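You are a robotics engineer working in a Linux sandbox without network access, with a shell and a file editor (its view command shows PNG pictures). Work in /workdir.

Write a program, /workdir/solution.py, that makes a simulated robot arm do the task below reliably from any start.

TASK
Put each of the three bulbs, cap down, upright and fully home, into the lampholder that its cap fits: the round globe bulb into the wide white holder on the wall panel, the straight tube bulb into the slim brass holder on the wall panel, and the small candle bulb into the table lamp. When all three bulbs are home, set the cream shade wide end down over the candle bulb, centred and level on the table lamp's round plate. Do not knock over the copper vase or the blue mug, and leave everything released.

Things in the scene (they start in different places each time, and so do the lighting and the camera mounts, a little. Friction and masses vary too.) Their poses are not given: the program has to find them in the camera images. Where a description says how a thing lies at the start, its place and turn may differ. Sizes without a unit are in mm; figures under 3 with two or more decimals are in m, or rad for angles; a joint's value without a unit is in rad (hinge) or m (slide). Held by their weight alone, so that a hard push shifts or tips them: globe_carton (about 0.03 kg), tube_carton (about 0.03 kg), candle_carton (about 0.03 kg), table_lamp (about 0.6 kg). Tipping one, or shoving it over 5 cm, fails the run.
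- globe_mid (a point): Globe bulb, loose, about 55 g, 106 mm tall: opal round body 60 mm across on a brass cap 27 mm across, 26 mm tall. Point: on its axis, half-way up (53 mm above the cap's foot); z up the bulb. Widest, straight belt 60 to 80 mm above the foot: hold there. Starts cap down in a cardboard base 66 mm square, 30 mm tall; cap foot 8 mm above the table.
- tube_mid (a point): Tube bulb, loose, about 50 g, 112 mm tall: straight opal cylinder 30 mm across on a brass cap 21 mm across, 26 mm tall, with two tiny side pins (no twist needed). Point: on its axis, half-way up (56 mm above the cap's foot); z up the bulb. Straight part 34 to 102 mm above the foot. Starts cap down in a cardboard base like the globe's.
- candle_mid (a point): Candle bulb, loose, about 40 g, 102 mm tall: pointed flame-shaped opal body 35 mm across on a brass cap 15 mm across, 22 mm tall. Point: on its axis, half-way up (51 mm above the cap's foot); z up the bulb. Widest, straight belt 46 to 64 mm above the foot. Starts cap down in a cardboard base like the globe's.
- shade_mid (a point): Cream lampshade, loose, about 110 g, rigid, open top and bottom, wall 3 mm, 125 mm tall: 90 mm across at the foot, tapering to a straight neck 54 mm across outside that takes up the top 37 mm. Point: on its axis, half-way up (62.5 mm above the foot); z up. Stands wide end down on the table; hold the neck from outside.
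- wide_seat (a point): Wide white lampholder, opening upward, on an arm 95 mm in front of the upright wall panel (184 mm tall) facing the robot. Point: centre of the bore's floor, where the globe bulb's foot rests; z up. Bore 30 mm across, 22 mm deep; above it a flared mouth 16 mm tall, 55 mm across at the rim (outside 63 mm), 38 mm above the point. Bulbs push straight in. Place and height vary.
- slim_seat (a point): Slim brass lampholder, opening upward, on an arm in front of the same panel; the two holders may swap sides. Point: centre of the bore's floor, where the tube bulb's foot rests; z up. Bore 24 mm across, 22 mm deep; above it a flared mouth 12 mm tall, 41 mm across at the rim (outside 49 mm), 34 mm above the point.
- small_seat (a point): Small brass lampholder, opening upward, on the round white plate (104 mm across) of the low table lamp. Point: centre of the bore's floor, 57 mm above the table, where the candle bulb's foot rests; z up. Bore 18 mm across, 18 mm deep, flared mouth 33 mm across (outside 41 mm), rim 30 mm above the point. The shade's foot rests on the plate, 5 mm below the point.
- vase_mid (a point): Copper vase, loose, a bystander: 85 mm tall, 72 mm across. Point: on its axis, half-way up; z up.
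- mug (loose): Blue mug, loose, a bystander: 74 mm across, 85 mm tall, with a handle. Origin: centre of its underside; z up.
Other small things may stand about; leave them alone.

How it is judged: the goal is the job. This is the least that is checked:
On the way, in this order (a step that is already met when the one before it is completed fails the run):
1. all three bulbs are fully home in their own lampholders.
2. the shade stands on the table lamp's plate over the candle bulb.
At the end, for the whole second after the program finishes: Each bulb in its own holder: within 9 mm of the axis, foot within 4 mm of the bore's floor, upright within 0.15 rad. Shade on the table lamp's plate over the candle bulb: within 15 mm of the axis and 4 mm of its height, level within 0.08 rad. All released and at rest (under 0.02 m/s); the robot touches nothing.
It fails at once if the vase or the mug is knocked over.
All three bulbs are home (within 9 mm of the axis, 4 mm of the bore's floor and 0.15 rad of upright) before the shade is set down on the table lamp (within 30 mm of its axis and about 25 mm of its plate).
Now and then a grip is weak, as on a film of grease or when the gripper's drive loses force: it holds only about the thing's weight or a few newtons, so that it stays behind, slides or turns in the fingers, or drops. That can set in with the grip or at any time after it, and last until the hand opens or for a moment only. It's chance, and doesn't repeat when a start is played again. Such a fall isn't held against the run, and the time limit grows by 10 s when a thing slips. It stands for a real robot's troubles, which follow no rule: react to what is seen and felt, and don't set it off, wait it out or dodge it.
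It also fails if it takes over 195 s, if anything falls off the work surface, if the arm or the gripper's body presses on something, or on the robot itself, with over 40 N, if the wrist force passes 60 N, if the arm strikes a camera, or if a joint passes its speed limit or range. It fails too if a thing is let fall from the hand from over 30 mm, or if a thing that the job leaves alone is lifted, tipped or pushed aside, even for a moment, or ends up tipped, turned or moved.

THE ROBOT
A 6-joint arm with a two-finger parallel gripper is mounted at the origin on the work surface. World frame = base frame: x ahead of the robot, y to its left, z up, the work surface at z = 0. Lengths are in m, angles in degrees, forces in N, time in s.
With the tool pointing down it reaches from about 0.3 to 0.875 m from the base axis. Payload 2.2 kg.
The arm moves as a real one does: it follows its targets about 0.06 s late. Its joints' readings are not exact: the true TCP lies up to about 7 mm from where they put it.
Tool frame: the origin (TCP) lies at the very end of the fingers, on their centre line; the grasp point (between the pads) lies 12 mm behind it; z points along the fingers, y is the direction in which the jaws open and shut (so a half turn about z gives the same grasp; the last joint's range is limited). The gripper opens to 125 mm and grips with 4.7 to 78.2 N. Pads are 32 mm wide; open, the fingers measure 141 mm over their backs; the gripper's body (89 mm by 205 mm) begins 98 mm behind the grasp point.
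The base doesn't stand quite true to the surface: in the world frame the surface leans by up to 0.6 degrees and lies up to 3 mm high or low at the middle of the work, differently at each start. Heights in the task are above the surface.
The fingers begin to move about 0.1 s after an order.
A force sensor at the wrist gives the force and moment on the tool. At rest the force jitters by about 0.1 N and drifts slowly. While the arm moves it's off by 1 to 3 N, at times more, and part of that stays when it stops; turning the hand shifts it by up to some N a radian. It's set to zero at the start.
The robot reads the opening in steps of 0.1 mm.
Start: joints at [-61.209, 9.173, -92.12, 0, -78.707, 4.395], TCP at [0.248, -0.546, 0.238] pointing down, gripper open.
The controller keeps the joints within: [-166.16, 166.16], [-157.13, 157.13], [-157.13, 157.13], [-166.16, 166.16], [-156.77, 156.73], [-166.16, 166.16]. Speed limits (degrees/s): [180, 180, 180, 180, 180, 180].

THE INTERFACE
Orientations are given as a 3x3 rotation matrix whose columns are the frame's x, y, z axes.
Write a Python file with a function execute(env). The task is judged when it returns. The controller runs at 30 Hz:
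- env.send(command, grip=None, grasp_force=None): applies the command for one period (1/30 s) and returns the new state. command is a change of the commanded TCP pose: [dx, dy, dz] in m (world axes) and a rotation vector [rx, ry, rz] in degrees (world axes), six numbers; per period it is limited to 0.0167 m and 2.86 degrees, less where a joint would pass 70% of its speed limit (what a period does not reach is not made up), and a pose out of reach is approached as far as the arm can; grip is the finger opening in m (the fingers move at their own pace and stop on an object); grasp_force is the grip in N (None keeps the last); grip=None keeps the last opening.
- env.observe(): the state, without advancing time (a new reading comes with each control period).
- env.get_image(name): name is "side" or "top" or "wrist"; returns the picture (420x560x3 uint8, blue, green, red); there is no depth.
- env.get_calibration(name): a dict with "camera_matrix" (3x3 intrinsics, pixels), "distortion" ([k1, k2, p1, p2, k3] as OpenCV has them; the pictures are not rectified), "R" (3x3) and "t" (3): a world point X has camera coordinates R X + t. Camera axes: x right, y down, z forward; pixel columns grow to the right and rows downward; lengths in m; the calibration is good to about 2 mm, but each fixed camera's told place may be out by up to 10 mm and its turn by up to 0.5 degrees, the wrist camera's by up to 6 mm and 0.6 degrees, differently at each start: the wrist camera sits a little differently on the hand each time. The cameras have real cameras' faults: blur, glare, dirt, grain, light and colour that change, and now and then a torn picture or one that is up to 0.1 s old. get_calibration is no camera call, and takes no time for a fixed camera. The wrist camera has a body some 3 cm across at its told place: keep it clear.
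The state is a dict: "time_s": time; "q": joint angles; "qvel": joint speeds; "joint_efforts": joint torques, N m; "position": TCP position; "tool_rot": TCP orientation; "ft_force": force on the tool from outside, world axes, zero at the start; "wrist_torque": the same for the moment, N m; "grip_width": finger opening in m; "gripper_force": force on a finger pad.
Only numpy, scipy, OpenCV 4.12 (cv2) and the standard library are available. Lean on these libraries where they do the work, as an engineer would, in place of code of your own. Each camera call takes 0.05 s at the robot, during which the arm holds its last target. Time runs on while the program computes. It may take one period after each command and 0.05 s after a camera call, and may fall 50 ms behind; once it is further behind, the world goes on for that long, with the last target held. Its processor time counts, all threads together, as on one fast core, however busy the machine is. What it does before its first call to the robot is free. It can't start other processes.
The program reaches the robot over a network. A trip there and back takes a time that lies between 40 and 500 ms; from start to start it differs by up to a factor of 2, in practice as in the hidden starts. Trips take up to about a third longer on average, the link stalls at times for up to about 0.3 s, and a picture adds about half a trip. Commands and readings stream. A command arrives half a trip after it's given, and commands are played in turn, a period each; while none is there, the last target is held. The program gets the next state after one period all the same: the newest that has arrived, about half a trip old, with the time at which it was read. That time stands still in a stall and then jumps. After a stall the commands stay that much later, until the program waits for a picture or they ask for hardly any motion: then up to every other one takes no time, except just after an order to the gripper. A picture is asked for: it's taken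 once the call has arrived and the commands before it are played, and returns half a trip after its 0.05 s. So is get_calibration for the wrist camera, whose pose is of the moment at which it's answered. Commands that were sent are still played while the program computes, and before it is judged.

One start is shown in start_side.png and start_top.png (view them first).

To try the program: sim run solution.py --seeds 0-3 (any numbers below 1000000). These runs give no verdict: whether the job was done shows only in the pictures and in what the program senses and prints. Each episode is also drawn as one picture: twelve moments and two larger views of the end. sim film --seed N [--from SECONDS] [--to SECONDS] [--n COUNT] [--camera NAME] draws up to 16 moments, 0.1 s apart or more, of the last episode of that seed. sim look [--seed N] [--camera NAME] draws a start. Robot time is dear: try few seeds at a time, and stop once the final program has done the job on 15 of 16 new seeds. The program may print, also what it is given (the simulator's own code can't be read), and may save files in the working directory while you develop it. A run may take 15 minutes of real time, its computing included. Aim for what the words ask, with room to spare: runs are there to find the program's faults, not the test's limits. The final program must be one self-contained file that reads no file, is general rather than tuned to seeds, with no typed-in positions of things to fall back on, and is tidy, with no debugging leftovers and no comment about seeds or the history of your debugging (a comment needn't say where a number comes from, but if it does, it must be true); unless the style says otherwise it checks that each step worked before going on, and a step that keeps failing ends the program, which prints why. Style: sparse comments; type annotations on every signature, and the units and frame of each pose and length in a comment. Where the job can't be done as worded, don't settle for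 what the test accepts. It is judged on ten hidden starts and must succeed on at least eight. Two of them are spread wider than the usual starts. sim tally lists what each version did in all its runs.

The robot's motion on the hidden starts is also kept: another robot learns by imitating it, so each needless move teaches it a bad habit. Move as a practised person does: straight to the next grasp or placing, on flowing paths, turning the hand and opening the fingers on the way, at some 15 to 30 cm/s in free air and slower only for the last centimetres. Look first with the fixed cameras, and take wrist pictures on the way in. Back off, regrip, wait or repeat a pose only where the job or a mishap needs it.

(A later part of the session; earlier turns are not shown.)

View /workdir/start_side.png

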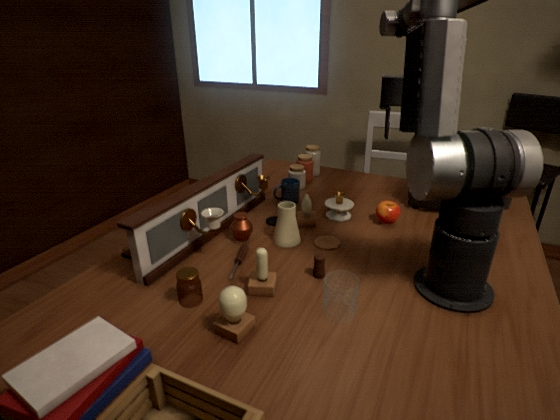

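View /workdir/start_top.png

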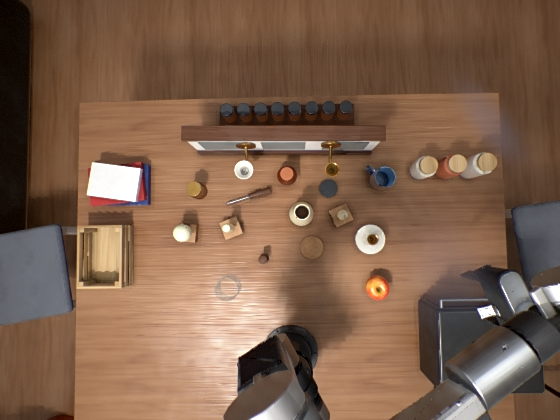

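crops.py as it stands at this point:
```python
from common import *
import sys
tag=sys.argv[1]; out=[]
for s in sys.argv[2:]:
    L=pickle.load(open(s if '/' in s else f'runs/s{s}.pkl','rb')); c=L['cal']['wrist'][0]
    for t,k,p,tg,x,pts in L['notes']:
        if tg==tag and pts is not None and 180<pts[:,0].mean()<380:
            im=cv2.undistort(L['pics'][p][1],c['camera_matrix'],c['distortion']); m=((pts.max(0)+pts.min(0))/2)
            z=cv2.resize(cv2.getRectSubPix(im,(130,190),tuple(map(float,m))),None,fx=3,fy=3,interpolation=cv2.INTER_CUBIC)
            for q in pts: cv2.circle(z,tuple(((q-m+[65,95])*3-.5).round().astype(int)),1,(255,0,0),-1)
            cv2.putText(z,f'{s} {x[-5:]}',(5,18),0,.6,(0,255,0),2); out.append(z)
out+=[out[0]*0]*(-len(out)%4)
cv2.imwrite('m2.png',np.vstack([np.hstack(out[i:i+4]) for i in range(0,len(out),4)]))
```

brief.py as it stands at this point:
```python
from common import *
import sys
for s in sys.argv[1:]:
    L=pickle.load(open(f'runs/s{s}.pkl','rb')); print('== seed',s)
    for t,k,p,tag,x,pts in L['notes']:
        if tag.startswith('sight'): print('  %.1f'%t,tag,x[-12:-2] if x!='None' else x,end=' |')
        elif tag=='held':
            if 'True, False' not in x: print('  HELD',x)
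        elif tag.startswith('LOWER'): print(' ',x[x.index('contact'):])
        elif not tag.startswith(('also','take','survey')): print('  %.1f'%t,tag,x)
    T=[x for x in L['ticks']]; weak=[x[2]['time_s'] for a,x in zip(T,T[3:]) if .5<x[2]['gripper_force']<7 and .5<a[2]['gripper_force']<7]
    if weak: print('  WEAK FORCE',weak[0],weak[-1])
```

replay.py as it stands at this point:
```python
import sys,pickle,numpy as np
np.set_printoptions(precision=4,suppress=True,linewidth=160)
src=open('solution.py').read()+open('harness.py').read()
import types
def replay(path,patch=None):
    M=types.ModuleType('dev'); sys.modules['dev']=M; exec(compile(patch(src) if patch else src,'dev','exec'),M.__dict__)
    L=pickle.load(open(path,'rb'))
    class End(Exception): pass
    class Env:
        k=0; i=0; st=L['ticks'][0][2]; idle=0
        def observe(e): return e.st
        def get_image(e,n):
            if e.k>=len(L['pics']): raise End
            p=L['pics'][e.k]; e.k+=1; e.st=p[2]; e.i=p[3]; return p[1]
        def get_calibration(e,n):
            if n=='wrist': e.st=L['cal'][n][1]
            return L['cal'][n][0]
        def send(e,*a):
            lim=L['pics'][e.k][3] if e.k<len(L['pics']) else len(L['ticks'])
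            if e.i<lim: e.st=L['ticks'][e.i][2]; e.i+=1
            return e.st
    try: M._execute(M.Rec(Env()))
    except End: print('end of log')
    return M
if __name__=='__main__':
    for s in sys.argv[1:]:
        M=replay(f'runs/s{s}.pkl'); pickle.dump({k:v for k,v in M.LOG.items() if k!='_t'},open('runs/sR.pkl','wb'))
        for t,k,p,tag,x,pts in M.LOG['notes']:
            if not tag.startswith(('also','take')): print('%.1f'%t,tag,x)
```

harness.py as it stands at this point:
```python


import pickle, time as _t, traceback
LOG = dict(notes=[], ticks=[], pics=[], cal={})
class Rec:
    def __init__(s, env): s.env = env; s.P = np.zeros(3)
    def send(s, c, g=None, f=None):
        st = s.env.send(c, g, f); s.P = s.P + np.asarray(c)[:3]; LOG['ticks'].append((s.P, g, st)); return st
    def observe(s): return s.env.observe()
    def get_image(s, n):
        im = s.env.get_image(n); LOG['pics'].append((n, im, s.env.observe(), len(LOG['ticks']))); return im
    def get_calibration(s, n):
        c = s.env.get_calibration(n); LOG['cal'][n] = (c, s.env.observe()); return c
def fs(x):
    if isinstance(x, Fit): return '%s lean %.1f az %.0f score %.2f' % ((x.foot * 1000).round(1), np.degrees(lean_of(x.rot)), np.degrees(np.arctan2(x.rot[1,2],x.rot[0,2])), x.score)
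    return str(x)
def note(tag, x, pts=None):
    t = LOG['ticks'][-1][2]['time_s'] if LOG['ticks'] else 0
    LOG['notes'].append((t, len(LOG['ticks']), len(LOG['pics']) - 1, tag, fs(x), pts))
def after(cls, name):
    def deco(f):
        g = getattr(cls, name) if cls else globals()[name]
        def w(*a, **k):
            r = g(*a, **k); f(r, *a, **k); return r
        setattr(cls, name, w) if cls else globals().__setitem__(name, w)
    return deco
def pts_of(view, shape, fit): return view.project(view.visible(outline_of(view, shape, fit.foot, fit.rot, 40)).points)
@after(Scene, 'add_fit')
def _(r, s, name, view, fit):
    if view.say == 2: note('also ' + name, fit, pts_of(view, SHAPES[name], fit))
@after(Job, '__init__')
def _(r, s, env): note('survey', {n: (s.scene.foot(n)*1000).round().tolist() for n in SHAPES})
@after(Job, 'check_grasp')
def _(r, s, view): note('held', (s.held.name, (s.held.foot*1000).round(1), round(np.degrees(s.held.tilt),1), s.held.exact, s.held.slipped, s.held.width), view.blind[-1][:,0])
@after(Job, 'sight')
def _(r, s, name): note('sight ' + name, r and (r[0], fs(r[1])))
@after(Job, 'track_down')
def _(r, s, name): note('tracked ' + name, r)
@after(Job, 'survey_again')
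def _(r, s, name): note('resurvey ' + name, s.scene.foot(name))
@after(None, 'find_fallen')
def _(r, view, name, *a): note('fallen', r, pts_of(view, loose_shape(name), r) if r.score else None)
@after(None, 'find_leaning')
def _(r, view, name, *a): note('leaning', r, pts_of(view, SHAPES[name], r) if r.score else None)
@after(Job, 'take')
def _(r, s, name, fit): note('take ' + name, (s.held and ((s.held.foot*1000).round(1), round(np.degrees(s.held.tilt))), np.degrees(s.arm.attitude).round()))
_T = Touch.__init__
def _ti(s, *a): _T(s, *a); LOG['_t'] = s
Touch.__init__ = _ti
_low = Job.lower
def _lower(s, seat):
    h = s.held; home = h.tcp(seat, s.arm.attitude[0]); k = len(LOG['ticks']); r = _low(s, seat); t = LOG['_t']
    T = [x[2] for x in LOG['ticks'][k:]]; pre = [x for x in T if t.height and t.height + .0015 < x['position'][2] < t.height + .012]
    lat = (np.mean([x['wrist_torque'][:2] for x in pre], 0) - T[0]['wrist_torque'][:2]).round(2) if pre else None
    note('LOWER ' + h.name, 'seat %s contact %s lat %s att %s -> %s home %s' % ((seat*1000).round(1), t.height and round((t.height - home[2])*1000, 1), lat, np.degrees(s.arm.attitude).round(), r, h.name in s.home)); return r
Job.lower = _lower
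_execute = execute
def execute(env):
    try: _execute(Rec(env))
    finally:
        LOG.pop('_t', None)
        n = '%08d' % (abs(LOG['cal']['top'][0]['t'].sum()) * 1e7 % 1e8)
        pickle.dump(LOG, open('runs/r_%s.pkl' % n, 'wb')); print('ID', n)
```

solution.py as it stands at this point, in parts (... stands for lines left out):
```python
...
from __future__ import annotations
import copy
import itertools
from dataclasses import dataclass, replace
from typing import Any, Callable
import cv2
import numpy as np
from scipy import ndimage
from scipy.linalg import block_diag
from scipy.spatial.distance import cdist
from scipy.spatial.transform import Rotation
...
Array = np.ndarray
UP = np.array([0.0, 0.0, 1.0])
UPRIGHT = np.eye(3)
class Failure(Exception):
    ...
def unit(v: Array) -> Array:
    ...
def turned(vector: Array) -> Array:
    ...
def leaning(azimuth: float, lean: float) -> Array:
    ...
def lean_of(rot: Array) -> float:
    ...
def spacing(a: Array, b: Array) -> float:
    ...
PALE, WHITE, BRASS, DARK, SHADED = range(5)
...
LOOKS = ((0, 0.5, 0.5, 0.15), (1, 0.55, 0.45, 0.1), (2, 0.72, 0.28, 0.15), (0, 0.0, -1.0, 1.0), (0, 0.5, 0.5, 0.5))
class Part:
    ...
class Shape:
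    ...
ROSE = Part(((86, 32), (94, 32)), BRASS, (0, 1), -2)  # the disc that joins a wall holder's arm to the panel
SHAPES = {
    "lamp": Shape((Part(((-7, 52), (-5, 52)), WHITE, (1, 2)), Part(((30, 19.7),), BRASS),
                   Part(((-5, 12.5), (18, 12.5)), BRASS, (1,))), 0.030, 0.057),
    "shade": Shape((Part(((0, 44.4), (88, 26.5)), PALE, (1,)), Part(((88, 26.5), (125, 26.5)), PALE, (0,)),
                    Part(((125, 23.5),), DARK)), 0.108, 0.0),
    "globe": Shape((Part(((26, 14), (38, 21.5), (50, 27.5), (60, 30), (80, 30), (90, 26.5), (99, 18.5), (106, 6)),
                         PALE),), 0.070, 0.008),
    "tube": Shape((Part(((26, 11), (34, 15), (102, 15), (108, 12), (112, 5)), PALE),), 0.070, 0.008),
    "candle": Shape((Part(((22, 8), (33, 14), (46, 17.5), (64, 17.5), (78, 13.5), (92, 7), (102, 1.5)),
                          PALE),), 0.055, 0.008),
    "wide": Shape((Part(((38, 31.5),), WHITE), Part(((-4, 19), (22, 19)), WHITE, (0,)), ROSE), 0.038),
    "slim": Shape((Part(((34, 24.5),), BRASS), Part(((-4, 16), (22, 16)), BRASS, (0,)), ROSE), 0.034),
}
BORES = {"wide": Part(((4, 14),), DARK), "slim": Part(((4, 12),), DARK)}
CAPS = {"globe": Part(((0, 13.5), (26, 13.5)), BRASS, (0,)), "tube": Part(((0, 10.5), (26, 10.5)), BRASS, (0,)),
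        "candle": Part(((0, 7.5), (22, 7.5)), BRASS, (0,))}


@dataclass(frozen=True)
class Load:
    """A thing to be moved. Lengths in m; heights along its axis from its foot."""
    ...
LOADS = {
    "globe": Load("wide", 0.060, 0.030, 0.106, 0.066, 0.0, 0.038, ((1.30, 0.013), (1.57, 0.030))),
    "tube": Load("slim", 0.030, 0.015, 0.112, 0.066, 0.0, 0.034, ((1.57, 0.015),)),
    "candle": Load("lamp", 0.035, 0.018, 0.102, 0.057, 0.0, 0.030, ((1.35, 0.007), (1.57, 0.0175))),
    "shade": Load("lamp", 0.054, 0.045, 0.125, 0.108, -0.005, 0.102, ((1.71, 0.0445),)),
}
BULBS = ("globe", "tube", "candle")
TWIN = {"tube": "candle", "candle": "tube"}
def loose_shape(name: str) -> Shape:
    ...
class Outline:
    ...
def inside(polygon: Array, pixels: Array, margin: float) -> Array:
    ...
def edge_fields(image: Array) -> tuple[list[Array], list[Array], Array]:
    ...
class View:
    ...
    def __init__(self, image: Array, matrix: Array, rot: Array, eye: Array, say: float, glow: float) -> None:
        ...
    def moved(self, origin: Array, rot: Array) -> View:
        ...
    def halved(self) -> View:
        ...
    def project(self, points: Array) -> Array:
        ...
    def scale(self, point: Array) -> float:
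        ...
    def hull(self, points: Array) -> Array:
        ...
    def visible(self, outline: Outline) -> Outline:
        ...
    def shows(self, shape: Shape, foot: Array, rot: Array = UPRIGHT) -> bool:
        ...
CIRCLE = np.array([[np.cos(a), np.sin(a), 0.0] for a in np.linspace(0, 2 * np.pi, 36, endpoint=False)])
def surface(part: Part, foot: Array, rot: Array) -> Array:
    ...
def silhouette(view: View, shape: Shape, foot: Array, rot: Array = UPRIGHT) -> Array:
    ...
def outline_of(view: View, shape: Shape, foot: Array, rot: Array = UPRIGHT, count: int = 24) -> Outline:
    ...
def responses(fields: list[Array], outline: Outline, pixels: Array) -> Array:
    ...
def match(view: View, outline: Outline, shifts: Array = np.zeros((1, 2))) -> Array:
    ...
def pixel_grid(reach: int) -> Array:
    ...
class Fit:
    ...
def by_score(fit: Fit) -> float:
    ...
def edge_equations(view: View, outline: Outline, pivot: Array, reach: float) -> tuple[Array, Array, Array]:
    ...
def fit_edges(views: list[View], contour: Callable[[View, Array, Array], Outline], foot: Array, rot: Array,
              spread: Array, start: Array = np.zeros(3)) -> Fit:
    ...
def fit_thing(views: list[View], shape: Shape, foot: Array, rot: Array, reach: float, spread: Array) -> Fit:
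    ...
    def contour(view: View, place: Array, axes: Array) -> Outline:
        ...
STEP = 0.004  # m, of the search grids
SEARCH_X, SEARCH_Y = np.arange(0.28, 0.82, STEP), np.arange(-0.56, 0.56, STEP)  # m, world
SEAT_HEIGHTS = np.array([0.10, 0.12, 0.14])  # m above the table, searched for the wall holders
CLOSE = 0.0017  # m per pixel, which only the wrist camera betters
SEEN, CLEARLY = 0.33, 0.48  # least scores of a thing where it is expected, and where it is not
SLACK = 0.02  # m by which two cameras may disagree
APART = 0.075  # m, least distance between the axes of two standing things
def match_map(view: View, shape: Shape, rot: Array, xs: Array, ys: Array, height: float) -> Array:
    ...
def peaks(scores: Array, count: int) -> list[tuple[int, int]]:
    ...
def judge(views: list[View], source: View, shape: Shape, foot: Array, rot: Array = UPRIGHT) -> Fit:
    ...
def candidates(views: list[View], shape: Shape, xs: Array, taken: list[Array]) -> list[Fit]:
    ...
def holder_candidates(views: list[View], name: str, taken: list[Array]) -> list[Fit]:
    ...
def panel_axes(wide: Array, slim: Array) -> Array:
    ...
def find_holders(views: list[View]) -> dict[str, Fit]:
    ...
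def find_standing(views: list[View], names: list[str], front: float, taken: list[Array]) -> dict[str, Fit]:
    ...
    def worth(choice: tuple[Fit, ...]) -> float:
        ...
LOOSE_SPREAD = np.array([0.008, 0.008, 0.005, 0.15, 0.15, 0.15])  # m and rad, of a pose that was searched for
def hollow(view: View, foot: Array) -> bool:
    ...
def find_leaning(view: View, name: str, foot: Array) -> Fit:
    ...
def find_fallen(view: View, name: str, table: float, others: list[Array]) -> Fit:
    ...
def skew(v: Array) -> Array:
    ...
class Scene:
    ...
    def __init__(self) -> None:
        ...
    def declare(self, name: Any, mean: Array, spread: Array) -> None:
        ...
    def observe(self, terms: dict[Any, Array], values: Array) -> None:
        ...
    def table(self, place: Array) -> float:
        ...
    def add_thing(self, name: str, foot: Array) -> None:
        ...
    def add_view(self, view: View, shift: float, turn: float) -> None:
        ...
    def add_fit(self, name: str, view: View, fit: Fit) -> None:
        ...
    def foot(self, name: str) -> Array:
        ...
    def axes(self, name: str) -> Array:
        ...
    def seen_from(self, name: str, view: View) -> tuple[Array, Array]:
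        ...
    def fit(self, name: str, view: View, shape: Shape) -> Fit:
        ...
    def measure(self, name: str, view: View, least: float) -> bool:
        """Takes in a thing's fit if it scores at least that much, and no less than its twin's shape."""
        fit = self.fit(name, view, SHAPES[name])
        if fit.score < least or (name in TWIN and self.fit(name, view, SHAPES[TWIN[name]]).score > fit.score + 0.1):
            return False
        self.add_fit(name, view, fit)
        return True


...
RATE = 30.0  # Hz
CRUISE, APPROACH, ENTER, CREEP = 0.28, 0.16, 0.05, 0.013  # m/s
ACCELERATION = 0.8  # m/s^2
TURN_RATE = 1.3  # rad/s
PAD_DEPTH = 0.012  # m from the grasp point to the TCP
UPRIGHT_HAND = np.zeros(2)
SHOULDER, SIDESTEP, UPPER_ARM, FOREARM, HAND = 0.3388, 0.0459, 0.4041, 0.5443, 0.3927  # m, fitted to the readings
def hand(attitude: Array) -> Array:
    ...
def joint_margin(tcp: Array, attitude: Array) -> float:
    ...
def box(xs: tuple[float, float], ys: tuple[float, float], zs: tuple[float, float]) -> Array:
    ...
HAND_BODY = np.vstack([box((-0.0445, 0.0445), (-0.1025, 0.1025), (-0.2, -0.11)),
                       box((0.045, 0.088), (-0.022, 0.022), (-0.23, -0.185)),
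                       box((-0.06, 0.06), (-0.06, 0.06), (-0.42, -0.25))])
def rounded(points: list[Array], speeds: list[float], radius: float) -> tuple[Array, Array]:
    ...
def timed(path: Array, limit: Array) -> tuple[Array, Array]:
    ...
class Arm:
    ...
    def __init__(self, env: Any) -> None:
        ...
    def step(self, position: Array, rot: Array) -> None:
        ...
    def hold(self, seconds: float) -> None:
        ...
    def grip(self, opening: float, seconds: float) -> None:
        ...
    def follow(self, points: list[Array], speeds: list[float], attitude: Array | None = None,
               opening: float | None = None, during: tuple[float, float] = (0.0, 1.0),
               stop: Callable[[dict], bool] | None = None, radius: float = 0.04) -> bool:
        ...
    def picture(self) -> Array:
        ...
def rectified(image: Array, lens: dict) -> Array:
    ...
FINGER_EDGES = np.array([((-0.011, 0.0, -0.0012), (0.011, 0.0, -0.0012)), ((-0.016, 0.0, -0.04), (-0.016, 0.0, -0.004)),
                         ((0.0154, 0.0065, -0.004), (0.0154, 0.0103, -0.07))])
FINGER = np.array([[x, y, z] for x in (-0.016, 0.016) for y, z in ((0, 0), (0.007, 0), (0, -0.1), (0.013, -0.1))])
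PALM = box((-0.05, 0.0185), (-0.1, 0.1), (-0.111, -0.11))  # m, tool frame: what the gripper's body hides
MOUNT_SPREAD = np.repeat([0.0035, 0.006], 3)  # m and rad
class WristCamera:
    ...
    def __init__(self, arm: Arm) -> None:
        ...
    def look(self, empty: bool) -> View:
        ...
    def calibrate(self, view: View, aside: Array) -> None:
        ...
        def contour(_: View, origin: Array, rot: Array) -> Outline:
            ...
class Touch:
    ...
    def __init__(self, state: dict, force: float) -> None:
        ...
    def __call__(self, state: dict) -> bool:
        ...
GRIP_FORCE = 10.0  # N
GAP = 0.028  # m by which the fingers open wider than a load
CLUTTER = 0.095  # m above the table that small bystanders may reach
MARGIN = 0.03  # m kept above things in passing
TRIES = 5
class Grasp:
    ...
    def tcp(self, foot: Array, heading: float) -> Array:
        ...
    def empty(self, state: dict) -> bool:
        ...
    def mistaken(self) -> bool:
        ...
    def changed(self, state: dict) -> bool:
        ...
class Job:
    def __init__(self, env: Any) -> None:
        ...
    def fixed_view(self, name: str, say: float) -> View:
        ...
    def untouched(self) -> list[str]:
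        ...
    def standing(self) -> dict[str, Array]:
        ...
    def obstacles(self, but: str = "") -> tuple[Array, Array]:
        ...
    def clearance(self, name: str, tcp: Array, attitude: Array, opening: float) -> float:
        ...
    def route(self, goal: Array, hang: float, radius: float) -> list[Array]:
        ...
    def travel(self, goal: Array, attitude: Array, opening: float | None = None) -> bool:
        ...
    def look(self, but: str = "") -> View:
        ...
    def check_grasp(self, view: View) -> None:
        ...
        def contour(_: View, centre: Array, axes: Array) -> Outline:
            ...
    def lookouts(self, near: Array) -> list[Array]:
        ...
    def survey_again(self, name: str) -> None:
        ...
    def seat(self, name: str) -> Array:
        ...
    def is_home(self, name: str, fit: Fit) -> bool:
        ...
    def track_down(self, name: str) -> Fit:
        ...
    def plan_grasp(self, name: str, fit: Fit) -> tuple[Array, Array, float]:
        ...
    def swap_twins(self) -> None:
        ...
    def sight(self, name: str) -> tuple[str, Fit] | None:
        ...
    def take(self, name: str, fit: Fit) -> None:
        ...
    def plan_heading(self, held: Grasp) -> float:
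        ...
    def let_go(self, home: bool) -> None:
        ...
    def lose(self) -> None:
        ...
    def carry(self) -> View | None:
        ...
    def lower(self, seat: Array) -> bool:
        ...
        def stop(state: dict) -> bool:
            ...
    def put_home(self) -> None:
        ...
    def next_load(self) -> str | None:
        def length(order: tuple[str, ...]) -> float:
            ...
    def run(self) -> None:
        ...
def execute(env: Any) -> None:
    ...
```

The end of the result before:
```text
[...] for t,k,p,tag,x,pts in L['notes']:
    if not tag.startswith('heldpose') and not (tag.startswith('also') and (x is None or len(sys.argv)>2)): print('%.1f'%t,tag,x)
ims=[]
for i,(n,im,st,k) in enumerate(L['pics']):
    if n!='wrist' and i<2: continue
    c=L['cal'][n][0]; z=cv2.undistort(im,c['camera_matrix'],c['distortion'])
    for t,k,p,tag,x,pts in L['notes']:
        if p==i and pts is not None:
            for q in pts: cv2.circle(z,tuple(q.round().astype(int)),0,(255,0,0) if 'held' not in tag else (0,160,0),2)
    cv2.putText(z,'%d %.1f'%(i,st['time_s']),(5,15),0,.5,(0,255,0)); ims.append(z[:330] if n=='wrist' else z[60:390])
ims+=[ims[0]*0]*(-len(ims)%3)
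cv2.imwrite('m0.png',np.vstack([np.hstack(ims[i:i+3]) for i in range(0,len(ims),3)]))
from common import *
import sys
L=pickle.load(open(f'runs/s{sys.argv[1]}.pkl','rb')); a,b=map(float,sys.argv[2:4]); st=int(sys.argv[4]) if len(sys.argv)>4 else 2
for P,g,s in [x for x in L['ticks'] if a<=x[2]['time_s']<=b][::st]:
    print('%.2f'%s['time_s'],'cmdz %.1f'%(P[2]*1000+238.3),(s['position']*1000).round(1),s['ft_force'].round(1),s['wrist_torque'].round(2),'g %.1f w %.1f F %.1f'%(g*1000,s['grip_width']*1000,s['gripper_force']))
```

```bash
cd /workdir && export OMP_NUM_THREADS=1 OPENBLAS_NUM_THREADS=1; python3 crops.py 'also slim' 32 33 34 35 36 37 38 39; python3 brief.py 32 33 34 35 36 37 38 39; nproc
```

View /workdir/m2.png

```text
== seed 32
  4.1 sight candle score 0.68 |  contact -0.1 lat [-0.01  0.01] att [0. 0.] -> True home True
  13.1 sight tube score 0.65 |  contact -2.2 lat [0.09 0.01] att [0. 0.] -> True home True
  22.5 sight globe score 0.64 |  contact 0.2 lat [-0.    0.04] att [0. 0.] -> True home True
  32.2 sight shade score 0.69 |  contact -0.6 lat [-0.01 -0.02] att [0. 0.] -> True home True
== seed 33
  3.8 sight globe score 0.72 |  contact 1.5 lat [-0.39 -0.21] att [0. 0.] -> True home True
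  14.1 sight candle score 0.44 |  contact 0.1 lat [ 0.05 -0.02] att [0. 0.] -> True home True
  23.6 sight tube score 0.44 |  contact 4.1 lat [-0.01 -0.01] att [0. 0.] -> True home True
  32.6 sight shade score 0.68 |  36.5 leaning [425.5 217.   -2.4] lean 0.8 az 6 score 0.68
  36.5 tracked shade [425.5 217.   -2.4] lean 0.8 az 6 score 0.68
  contact 1.8 lat [0.01 0.01] att [0. 0.] -> True home True
== seed 34
  4.0 sight candle score 0.63 |  contact 6.2 lat [-0.16 -0.15] att [0. 0.] -> True home True
  13.9 sight tube score 0.62 |  contact 15.1 lat [0.42 0.56] att [0. 0.] -> True home False
  22.0 leaning [663.2  94.3 105.9] lean 1.9 az -155 score 0.71
  22.0 tracked tube [663.2  94.3 105.9] lean 1.9 az -155 score 0.71
  24.7 sight globe score 0.74 |  contact 2.2 lat [0.   0.01] att [0. 0.] -> True home True
  33.8 sight shade score 0.71 |  contact -1.1 lat [-0.01  0.01] att [0. 0.] -> True home True
== seed 35
  5.6 sight tube score 0.39 |  contact 7.4 lat [0.01 0.  ] att [0. 0.] -> True home True
  14.5 sight globe score 0.69 |  contact 1.1 lat [-0.02  0.02] att [0. 0.] -> True home True
  24.7 sight candle score 0.44 |  contact -0.5 lat [-0.01  0.03] att [0. 0.] -> True home True
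  34.0 sight shade score 0.54 |  HELD ('shade', array([-44.8,   0. ,  94.6]), np.float64(20.4), False, False, 0.05304)
  contact 32.4 lat [0.03 0.82] att [ 0. 20.] -> False home False
  HELD ('shade', array([-44.8,   0. ,  94.6]), np.float64(20.4), False, False, 0.05304)
  contact None lat None att [ 0. 20.] -> True home False
  49.7 leaning [ 422.9 -161.4   47.3] lean 0.7 az -71 score 0.45
  49.7 tracked shade [ 422.9 -161.4   47.3] lean 0.7 az -71 score 0.45
  contact -0.6 lat [-0.02 -0.01] att [0. 0.] -> True home True
== seed 36
  4.5 sight candle score 0.59 |  8.3 leaning [487.3 -15.4  10.7] lean 0.6 az 163 score 0.53
  8.3 tracked candle [487.3 -15.4  10.7] lean 0.6 az 163 score 0.53
  11.8 leaning [487.1 -15.6  10.9] lean 0.5 az 178 score 0.55
  11.8 tracked candle [487.1 -15.6  10.9] lean 0.5 az 178 score 0.55
  contact 2.9 lat [ 0.06 -0.27] att [0. 0.] -> True home True
  20.6 sight globe score 0.75 |  contact 1.8 lat [-0.52  0.01] att [0. 0.] -> True home True
  29.6 sight tube score 0.72 |  contact 16.6 lat [0.41 0.56] att [0. 0.] -> True home False
  37.2 leaning [651.1 113.5 119.4] lean 1.2 az -137 score 0.71
  37.2 tracked tube [651.1 113.5 119.4] lean 1.2 az -137 score 0.71
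  39.2 sight shade score 0.67 |  contact -0.3 lat [ 0.   -0.01] att [0. 0.] -> True home True
  WEAK FORCE 7.0833 10.9083
== seed 37
  4.6 sight tube score 0.56 |  contact 7.9 lat [ 0.48 -0.42] att [0. 0.] -> True home True
  12.3 sight globe score 0.63 |  contact 3.1 lat [ 0.01 -0.03] att [0. 0.] -> True home True
  21.6 sight candle score 0.57 |  contact -0.4 lat [-0.09  0.33] att [0. 0.] -> True home True
  30.6 sight shade score 0.57 |  contact 1.2 lat [-0.    0.01] att [0. 0.] -> True home True
== seed 38
  4.2 sight tube score 0.72 |  contact 2.7 lat [-1.62  0.14] att [0. 0.] -> True home False
  12.9 leaning [ 570.9 -173.7  119.1] lean 0.5 az -67 score 0.72
  12.9 tracked tube [ 570.9 -173.7  119.1] lean 0.5 az -67 score 0.72
  15.0 sight candle score 0.59 |  contact 1.4 lat [ 0.02 -0.07] att [0. 0.] -> True home True
  24.3 sight globe score 0.69 |  contact 3.9 lat [0.01 0.  ] att [0. 0.] -> True home True
  32.7 sight shade score 0.62 |  contact -1.9 lat [-0.    0.02] att [0. 0.] -> True home True
  WEAK FORCE 6.8 6.8
== seed 39
  4.4 sight tube score 0.72 |  contact 6.0 lat [-0.22 -0.05] att [0. 0.] -> True home True
  14.4 sight globe score 0.75 |  contact 2.1 lat [-0.1   0.15] att [0. 0.] -> True home True
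  24.2 sight candle score 0.75 |  contact -0.2 lat [-0.01 -0.02] att [0. 0.] -> True home True
  33.1 sight shade score 0.76 |  contact 3.5 lat [-0.02  0.  ] att [0. 0.] -> True home True
  WEAK FORCE 7.0833 7.1417
1
```

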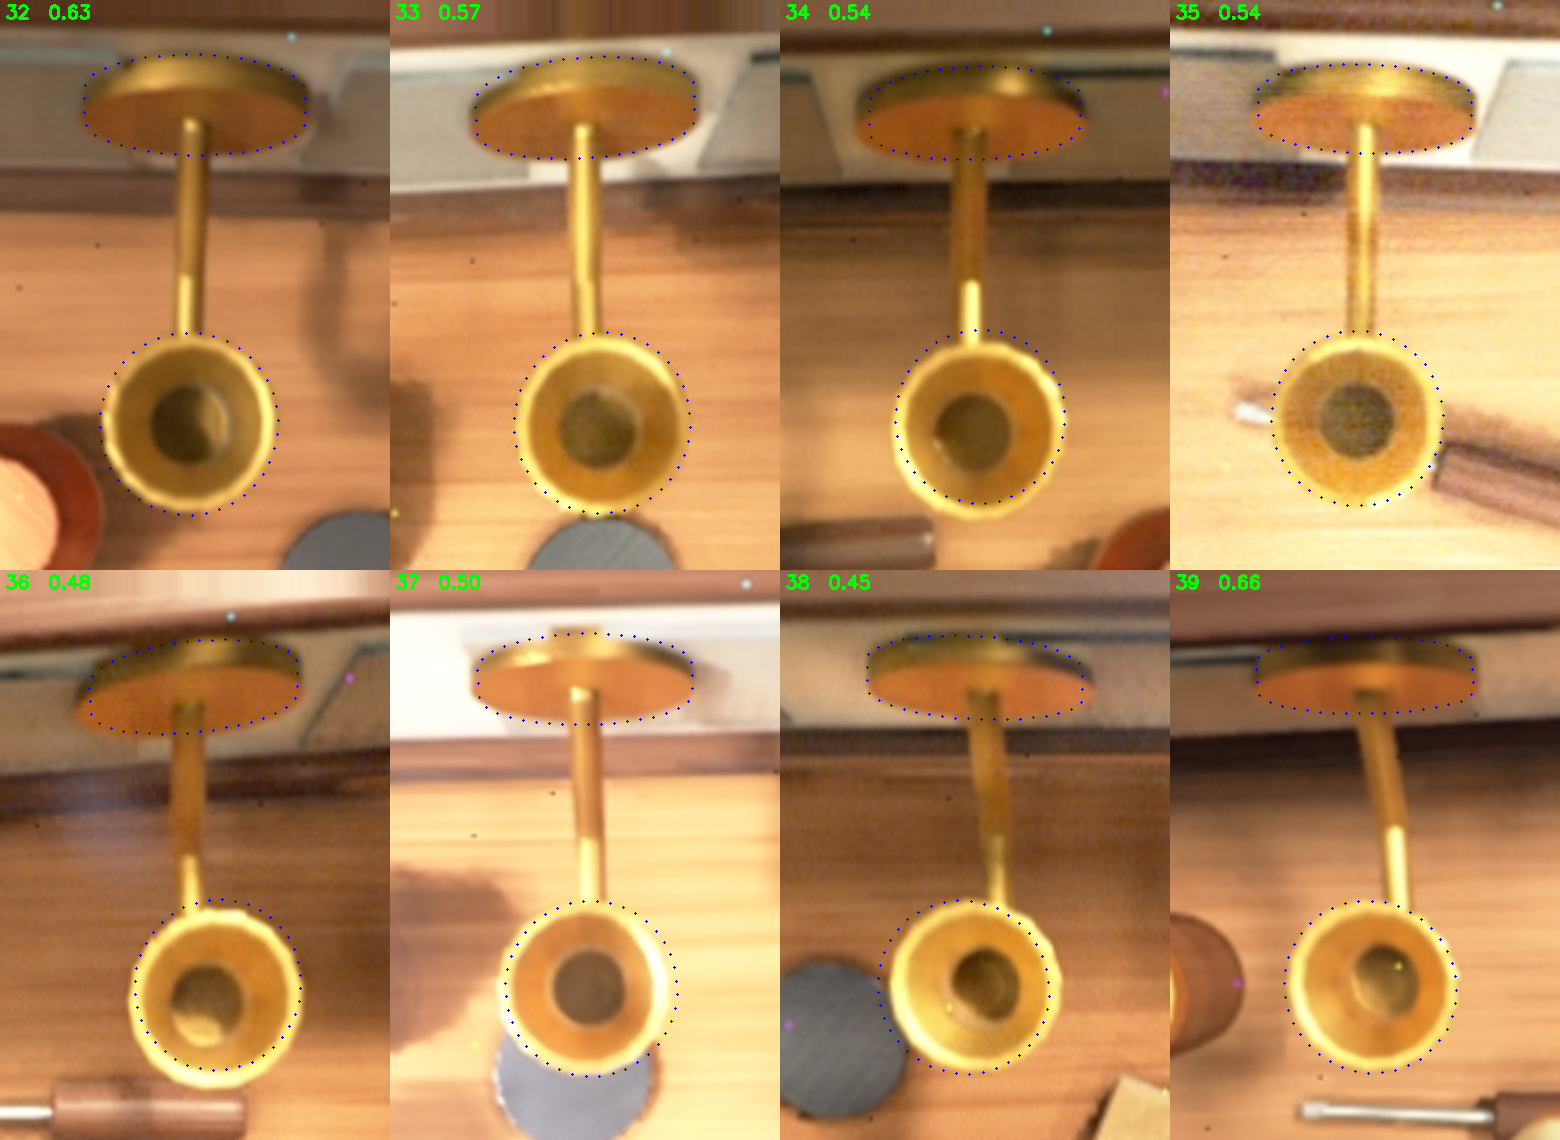

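```bash
cd /workdir && export OMP_NUM_THREADS=1 OPENBLAS_NUM_THREADS=1; python3 crops.py 'also lamp' 32 33 34 35 36 37 38 39; cp m2.png m1.png;  python3 crops.py 'also wide' 32 33 34 35 36 37 38 39; cat t8.py
```

View /workdir/m1.png

View /workdir/m2.png

```text
from common import *
import solution as S
from solution import *
import time,sys
def replay(s,verbose=True):
    L=pickle.load(open(f'old/s{s}.pkl','rb'))
    class Env:
        k=0; st=L['cal']['wrist'][1]
        def observe(e): return e.st
        def get_image(e,n):
            p=L['pics'][e.k]; e.k+=1
            if n=='wrist': e.st=p[2]
            return p[1]
        def get_calibration(e,n): return L['cal'][n][0]
        def send(e,*a): return e.st
    j=Job(Env()); N=L['notes']; T=[n[3].split()[1] for n in N if n[3].startswith('target')]
    aims=[n[4] for n in N if n[3]=='aim']; seats=[n[4][0] for n in N if n[3]=='seat']; con=[n[4] for n in N if n[3]=='contact']
    for k in range(4):
        name,holder=T[2*k:2*k+2]; t=time.process_time()
        v=j.look(name); f=j.scene.fit(name,v,SHAPES[name]); tw=j.scene.fit(name,v,SHAPES[TWIN[name]]).score if name in TWIN else 0
        j.scene.add_fit(name,v,f); foot=j.scene.seen_from(name,v)[0]; t=time.process_time()-t
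        j.held=Grasp(name,np.array([0,0,LOADS[name].grasp-.012]),0,True); t1=time.process_time()
        sc=[]; fe=S.fit_edges
        S.fit_edges=lambda *a:(r:=fe(*a),sc.append(round(r.score,2)))[0]
        v=j.camera.look(False); j.check_grasp(v); S.fit_edges=fe; j.arm.env.k-=1; t1=time.process_time()-t1
        h=j.held; v=j.look(holder); g=j.scene.fit(holder,v,SHAPES[holder])
        if name!='shade' and g.score>.3: j.scene.add_fit(holder,v,g)
        seat,sd=j.scene.seen_from(holder,v)
        truth=seats[k][2]+con[k][1][2]-(aims[k][2]-foot[2])
        print(s,'%-6s'%name,'%.2f tw %.2f'%(f.score,tw),((foot-aims[k])*1000).round(1),'| held',sc,(h.foot*1000).round(1),round(np.degrees(h.tilt),1),'| %.2f'%g.score,((seat-seats[k])*1000).round(1),'contact %.1f sd %.1f'%((truth-seat[2])*1000,sd[2]*1000),'t %.2f %.2f'%(t,t1))
        j.held=None; j.home[name]=seat
if __name__=='__main__':
    for s in range(4): replay(s)
```

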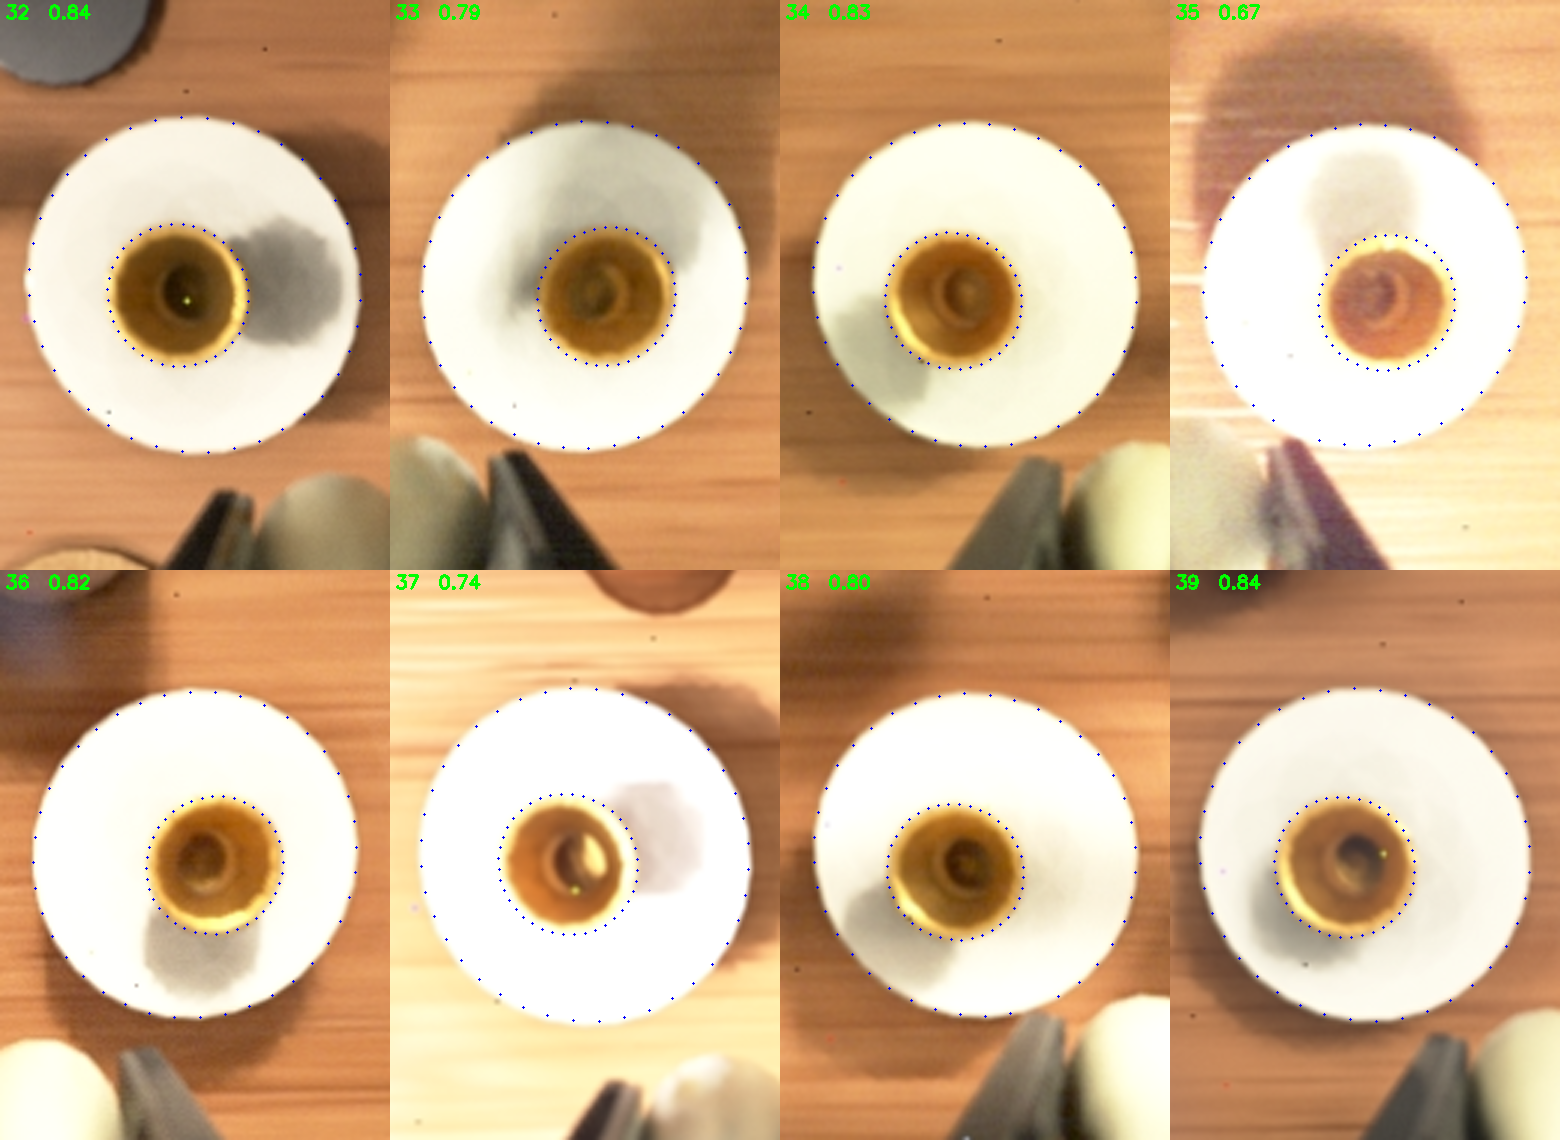

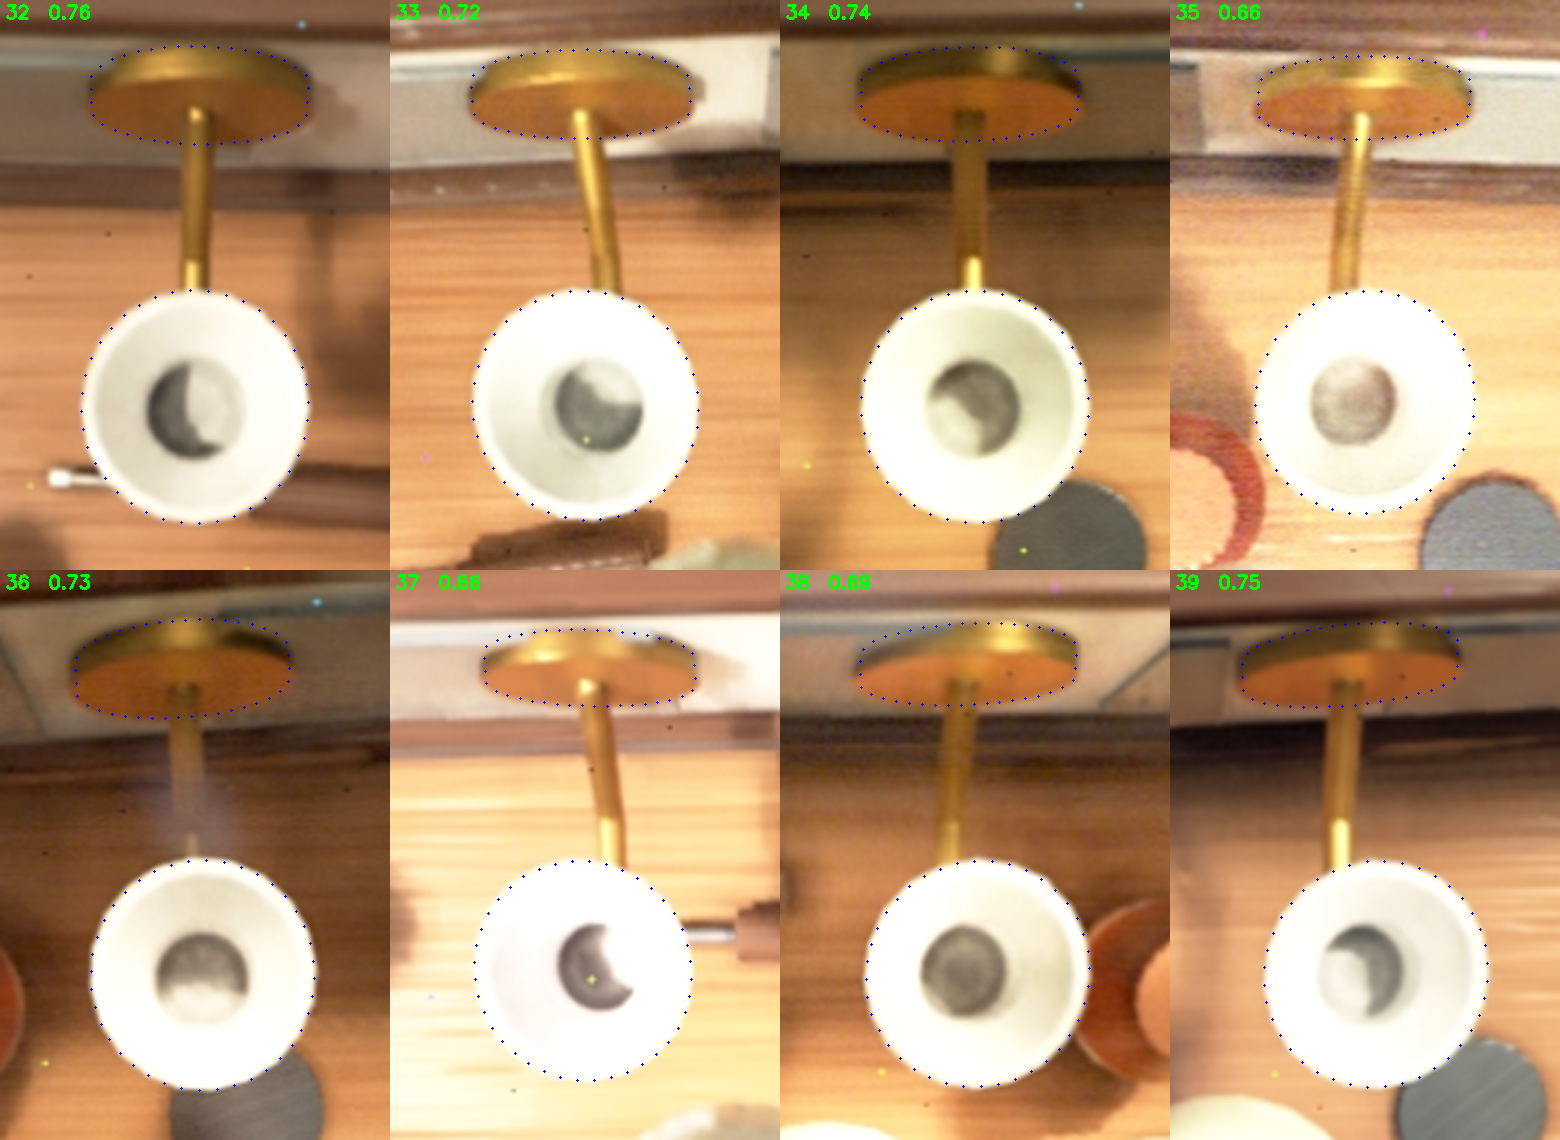

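```bash
cd /workdir && export OMP_NUM_THREADS=1 OPENBLAS_NUM_THREADS=1; cp solution.py v10.py
python3 - <<'P'
s=open('solution.py').read()
s=s.replace('''CAPS = {"globe"''','''SLIM_CLOSE_UP = Shape((Part(((34, 24.5),), PALE), Part(((34, 20.5),), DARK), ROSE, BORES["slim"]), 0.034)
CAPS = {"globe"''')
s=s.replace('''        fit = self.fit(name, view, SHAPES[name])
        if fit.score < least or''','''        close_up = name == "slim" and view.scale(self.foot(name)) < CLOSE
        fit = self.fit(name, view, SLIM_CLOSE_UP if close_up else SHAPES[name])
        if fit.score < least or''')
open('solution.py','w').write(s)
h=open('harness.py').read()
h=h.replace("pts_of(view, SHAPES[name], fit))\n@after(Job, '__init__')","pts_of(view, SLIM_CLOSE_UP if name=='slim' else SHAPES[name], fit))\n@after(Job, '__init__')")
open('harness.py','w').write(h)
P
cat > t13.py <<'P'
from replay import *
import re,io,contextlib
def run(patch=None,seeds=range(32,40),quiet=False):
    res={}
    for s in seeds:
        p=f'old/n{s}.pkl'; L=pickle.load(open(p,'rb'))
        with contextlib.redirect_stdout(io.StringIO()): M=replay(p,patch)
        pickle.dump({k:v for k,v in M.LOG.items() if k!='_t'},open(f'runs/R{s}.pkl','wb'))
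        f=lambda N:{n[3]:n[4] for n in N[::-1] if n[3].startswith('LOWER')}
        a,b=f(L['notes']),f(M.LOG['notes']); line=''
        for k in sorted(a):
            if k not in b: continue
            g=lambda x:np.array(re.search(r'seat \[(.*?)\]',x)[1].split(),float)
            c=re.search(r'contact (\S+)',a[k])[1]; c2=re.search(r'contact (\S+)',b[k])[1]; lat=re.search(r'lat (\[.*?\]|None)',a[k])[1]
            d=g(b[k])-g(a[k]); res.setdefault(k,[]).append(float(c)-d[2] if c!='None' else np.nan)
            if k=='LOWER tube': line+=' %s d %s contact %s -> %s lat %s'%(k[6:],d.round(1),c,c2,lat)
        if not quiet: print(s,line)
    for k in res: print(k,np.round(res[k],1))
if __name__=='__main__': run()
P
time python3 t13.py; python3 crops.py 'also slim' runs/R3[2-9].pkl
```

View /workdir/m2.png

```text
32  tube d [ 0.7  0.1 -3.1] contact -2.2 -> 0.9 lat [0.09 0.01]
33  tube d [-0.8  0.   2.1] contact 4.1 -> 2.0 lat [-0.01 -0.01]
34  tube d [-3.4  0.7 10.8] contact 15.1 -> 4.3 lat [0.42 0.56]
35  tube d [-0.8  0.4  3.3] contact 7.4 -> 4.1 lat [0.01 0.  ]
36  tube d [-3.7  1.8 11.7] contact 16.6 -> 4.9 lat [0.41 0.56]
37  tube d [ 0.4  2.3 -2.1] contact 7.9 -> 10.0 lat [ 0.48 -0.42]
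38  tube d [ 0.7 -3.3 -2.8] contact 2.7 -> 5.4 lat [-1.62  0.14]
39  tube d [ 0.6 -0.8 -2.4] contact 6.0 -> 8.4 lat [-0.22 -0.05]
LOWER candle [-0.1  0.1  6.2 -0.6  2.9  1.4 -0.2]
LOWER globe [0.3 1.7 2.1 1.  1.8 3.9 2.1]
LOWER shade [-0.5  1.8 32.2 -0.5 -1.9  3.5]
LOWER tube [ 0.9  2.   4.3  4.1  4.9 10.   5.5  8.4]

real	0m35.431s
user	0m32.067s
sys	0m1.923s
```

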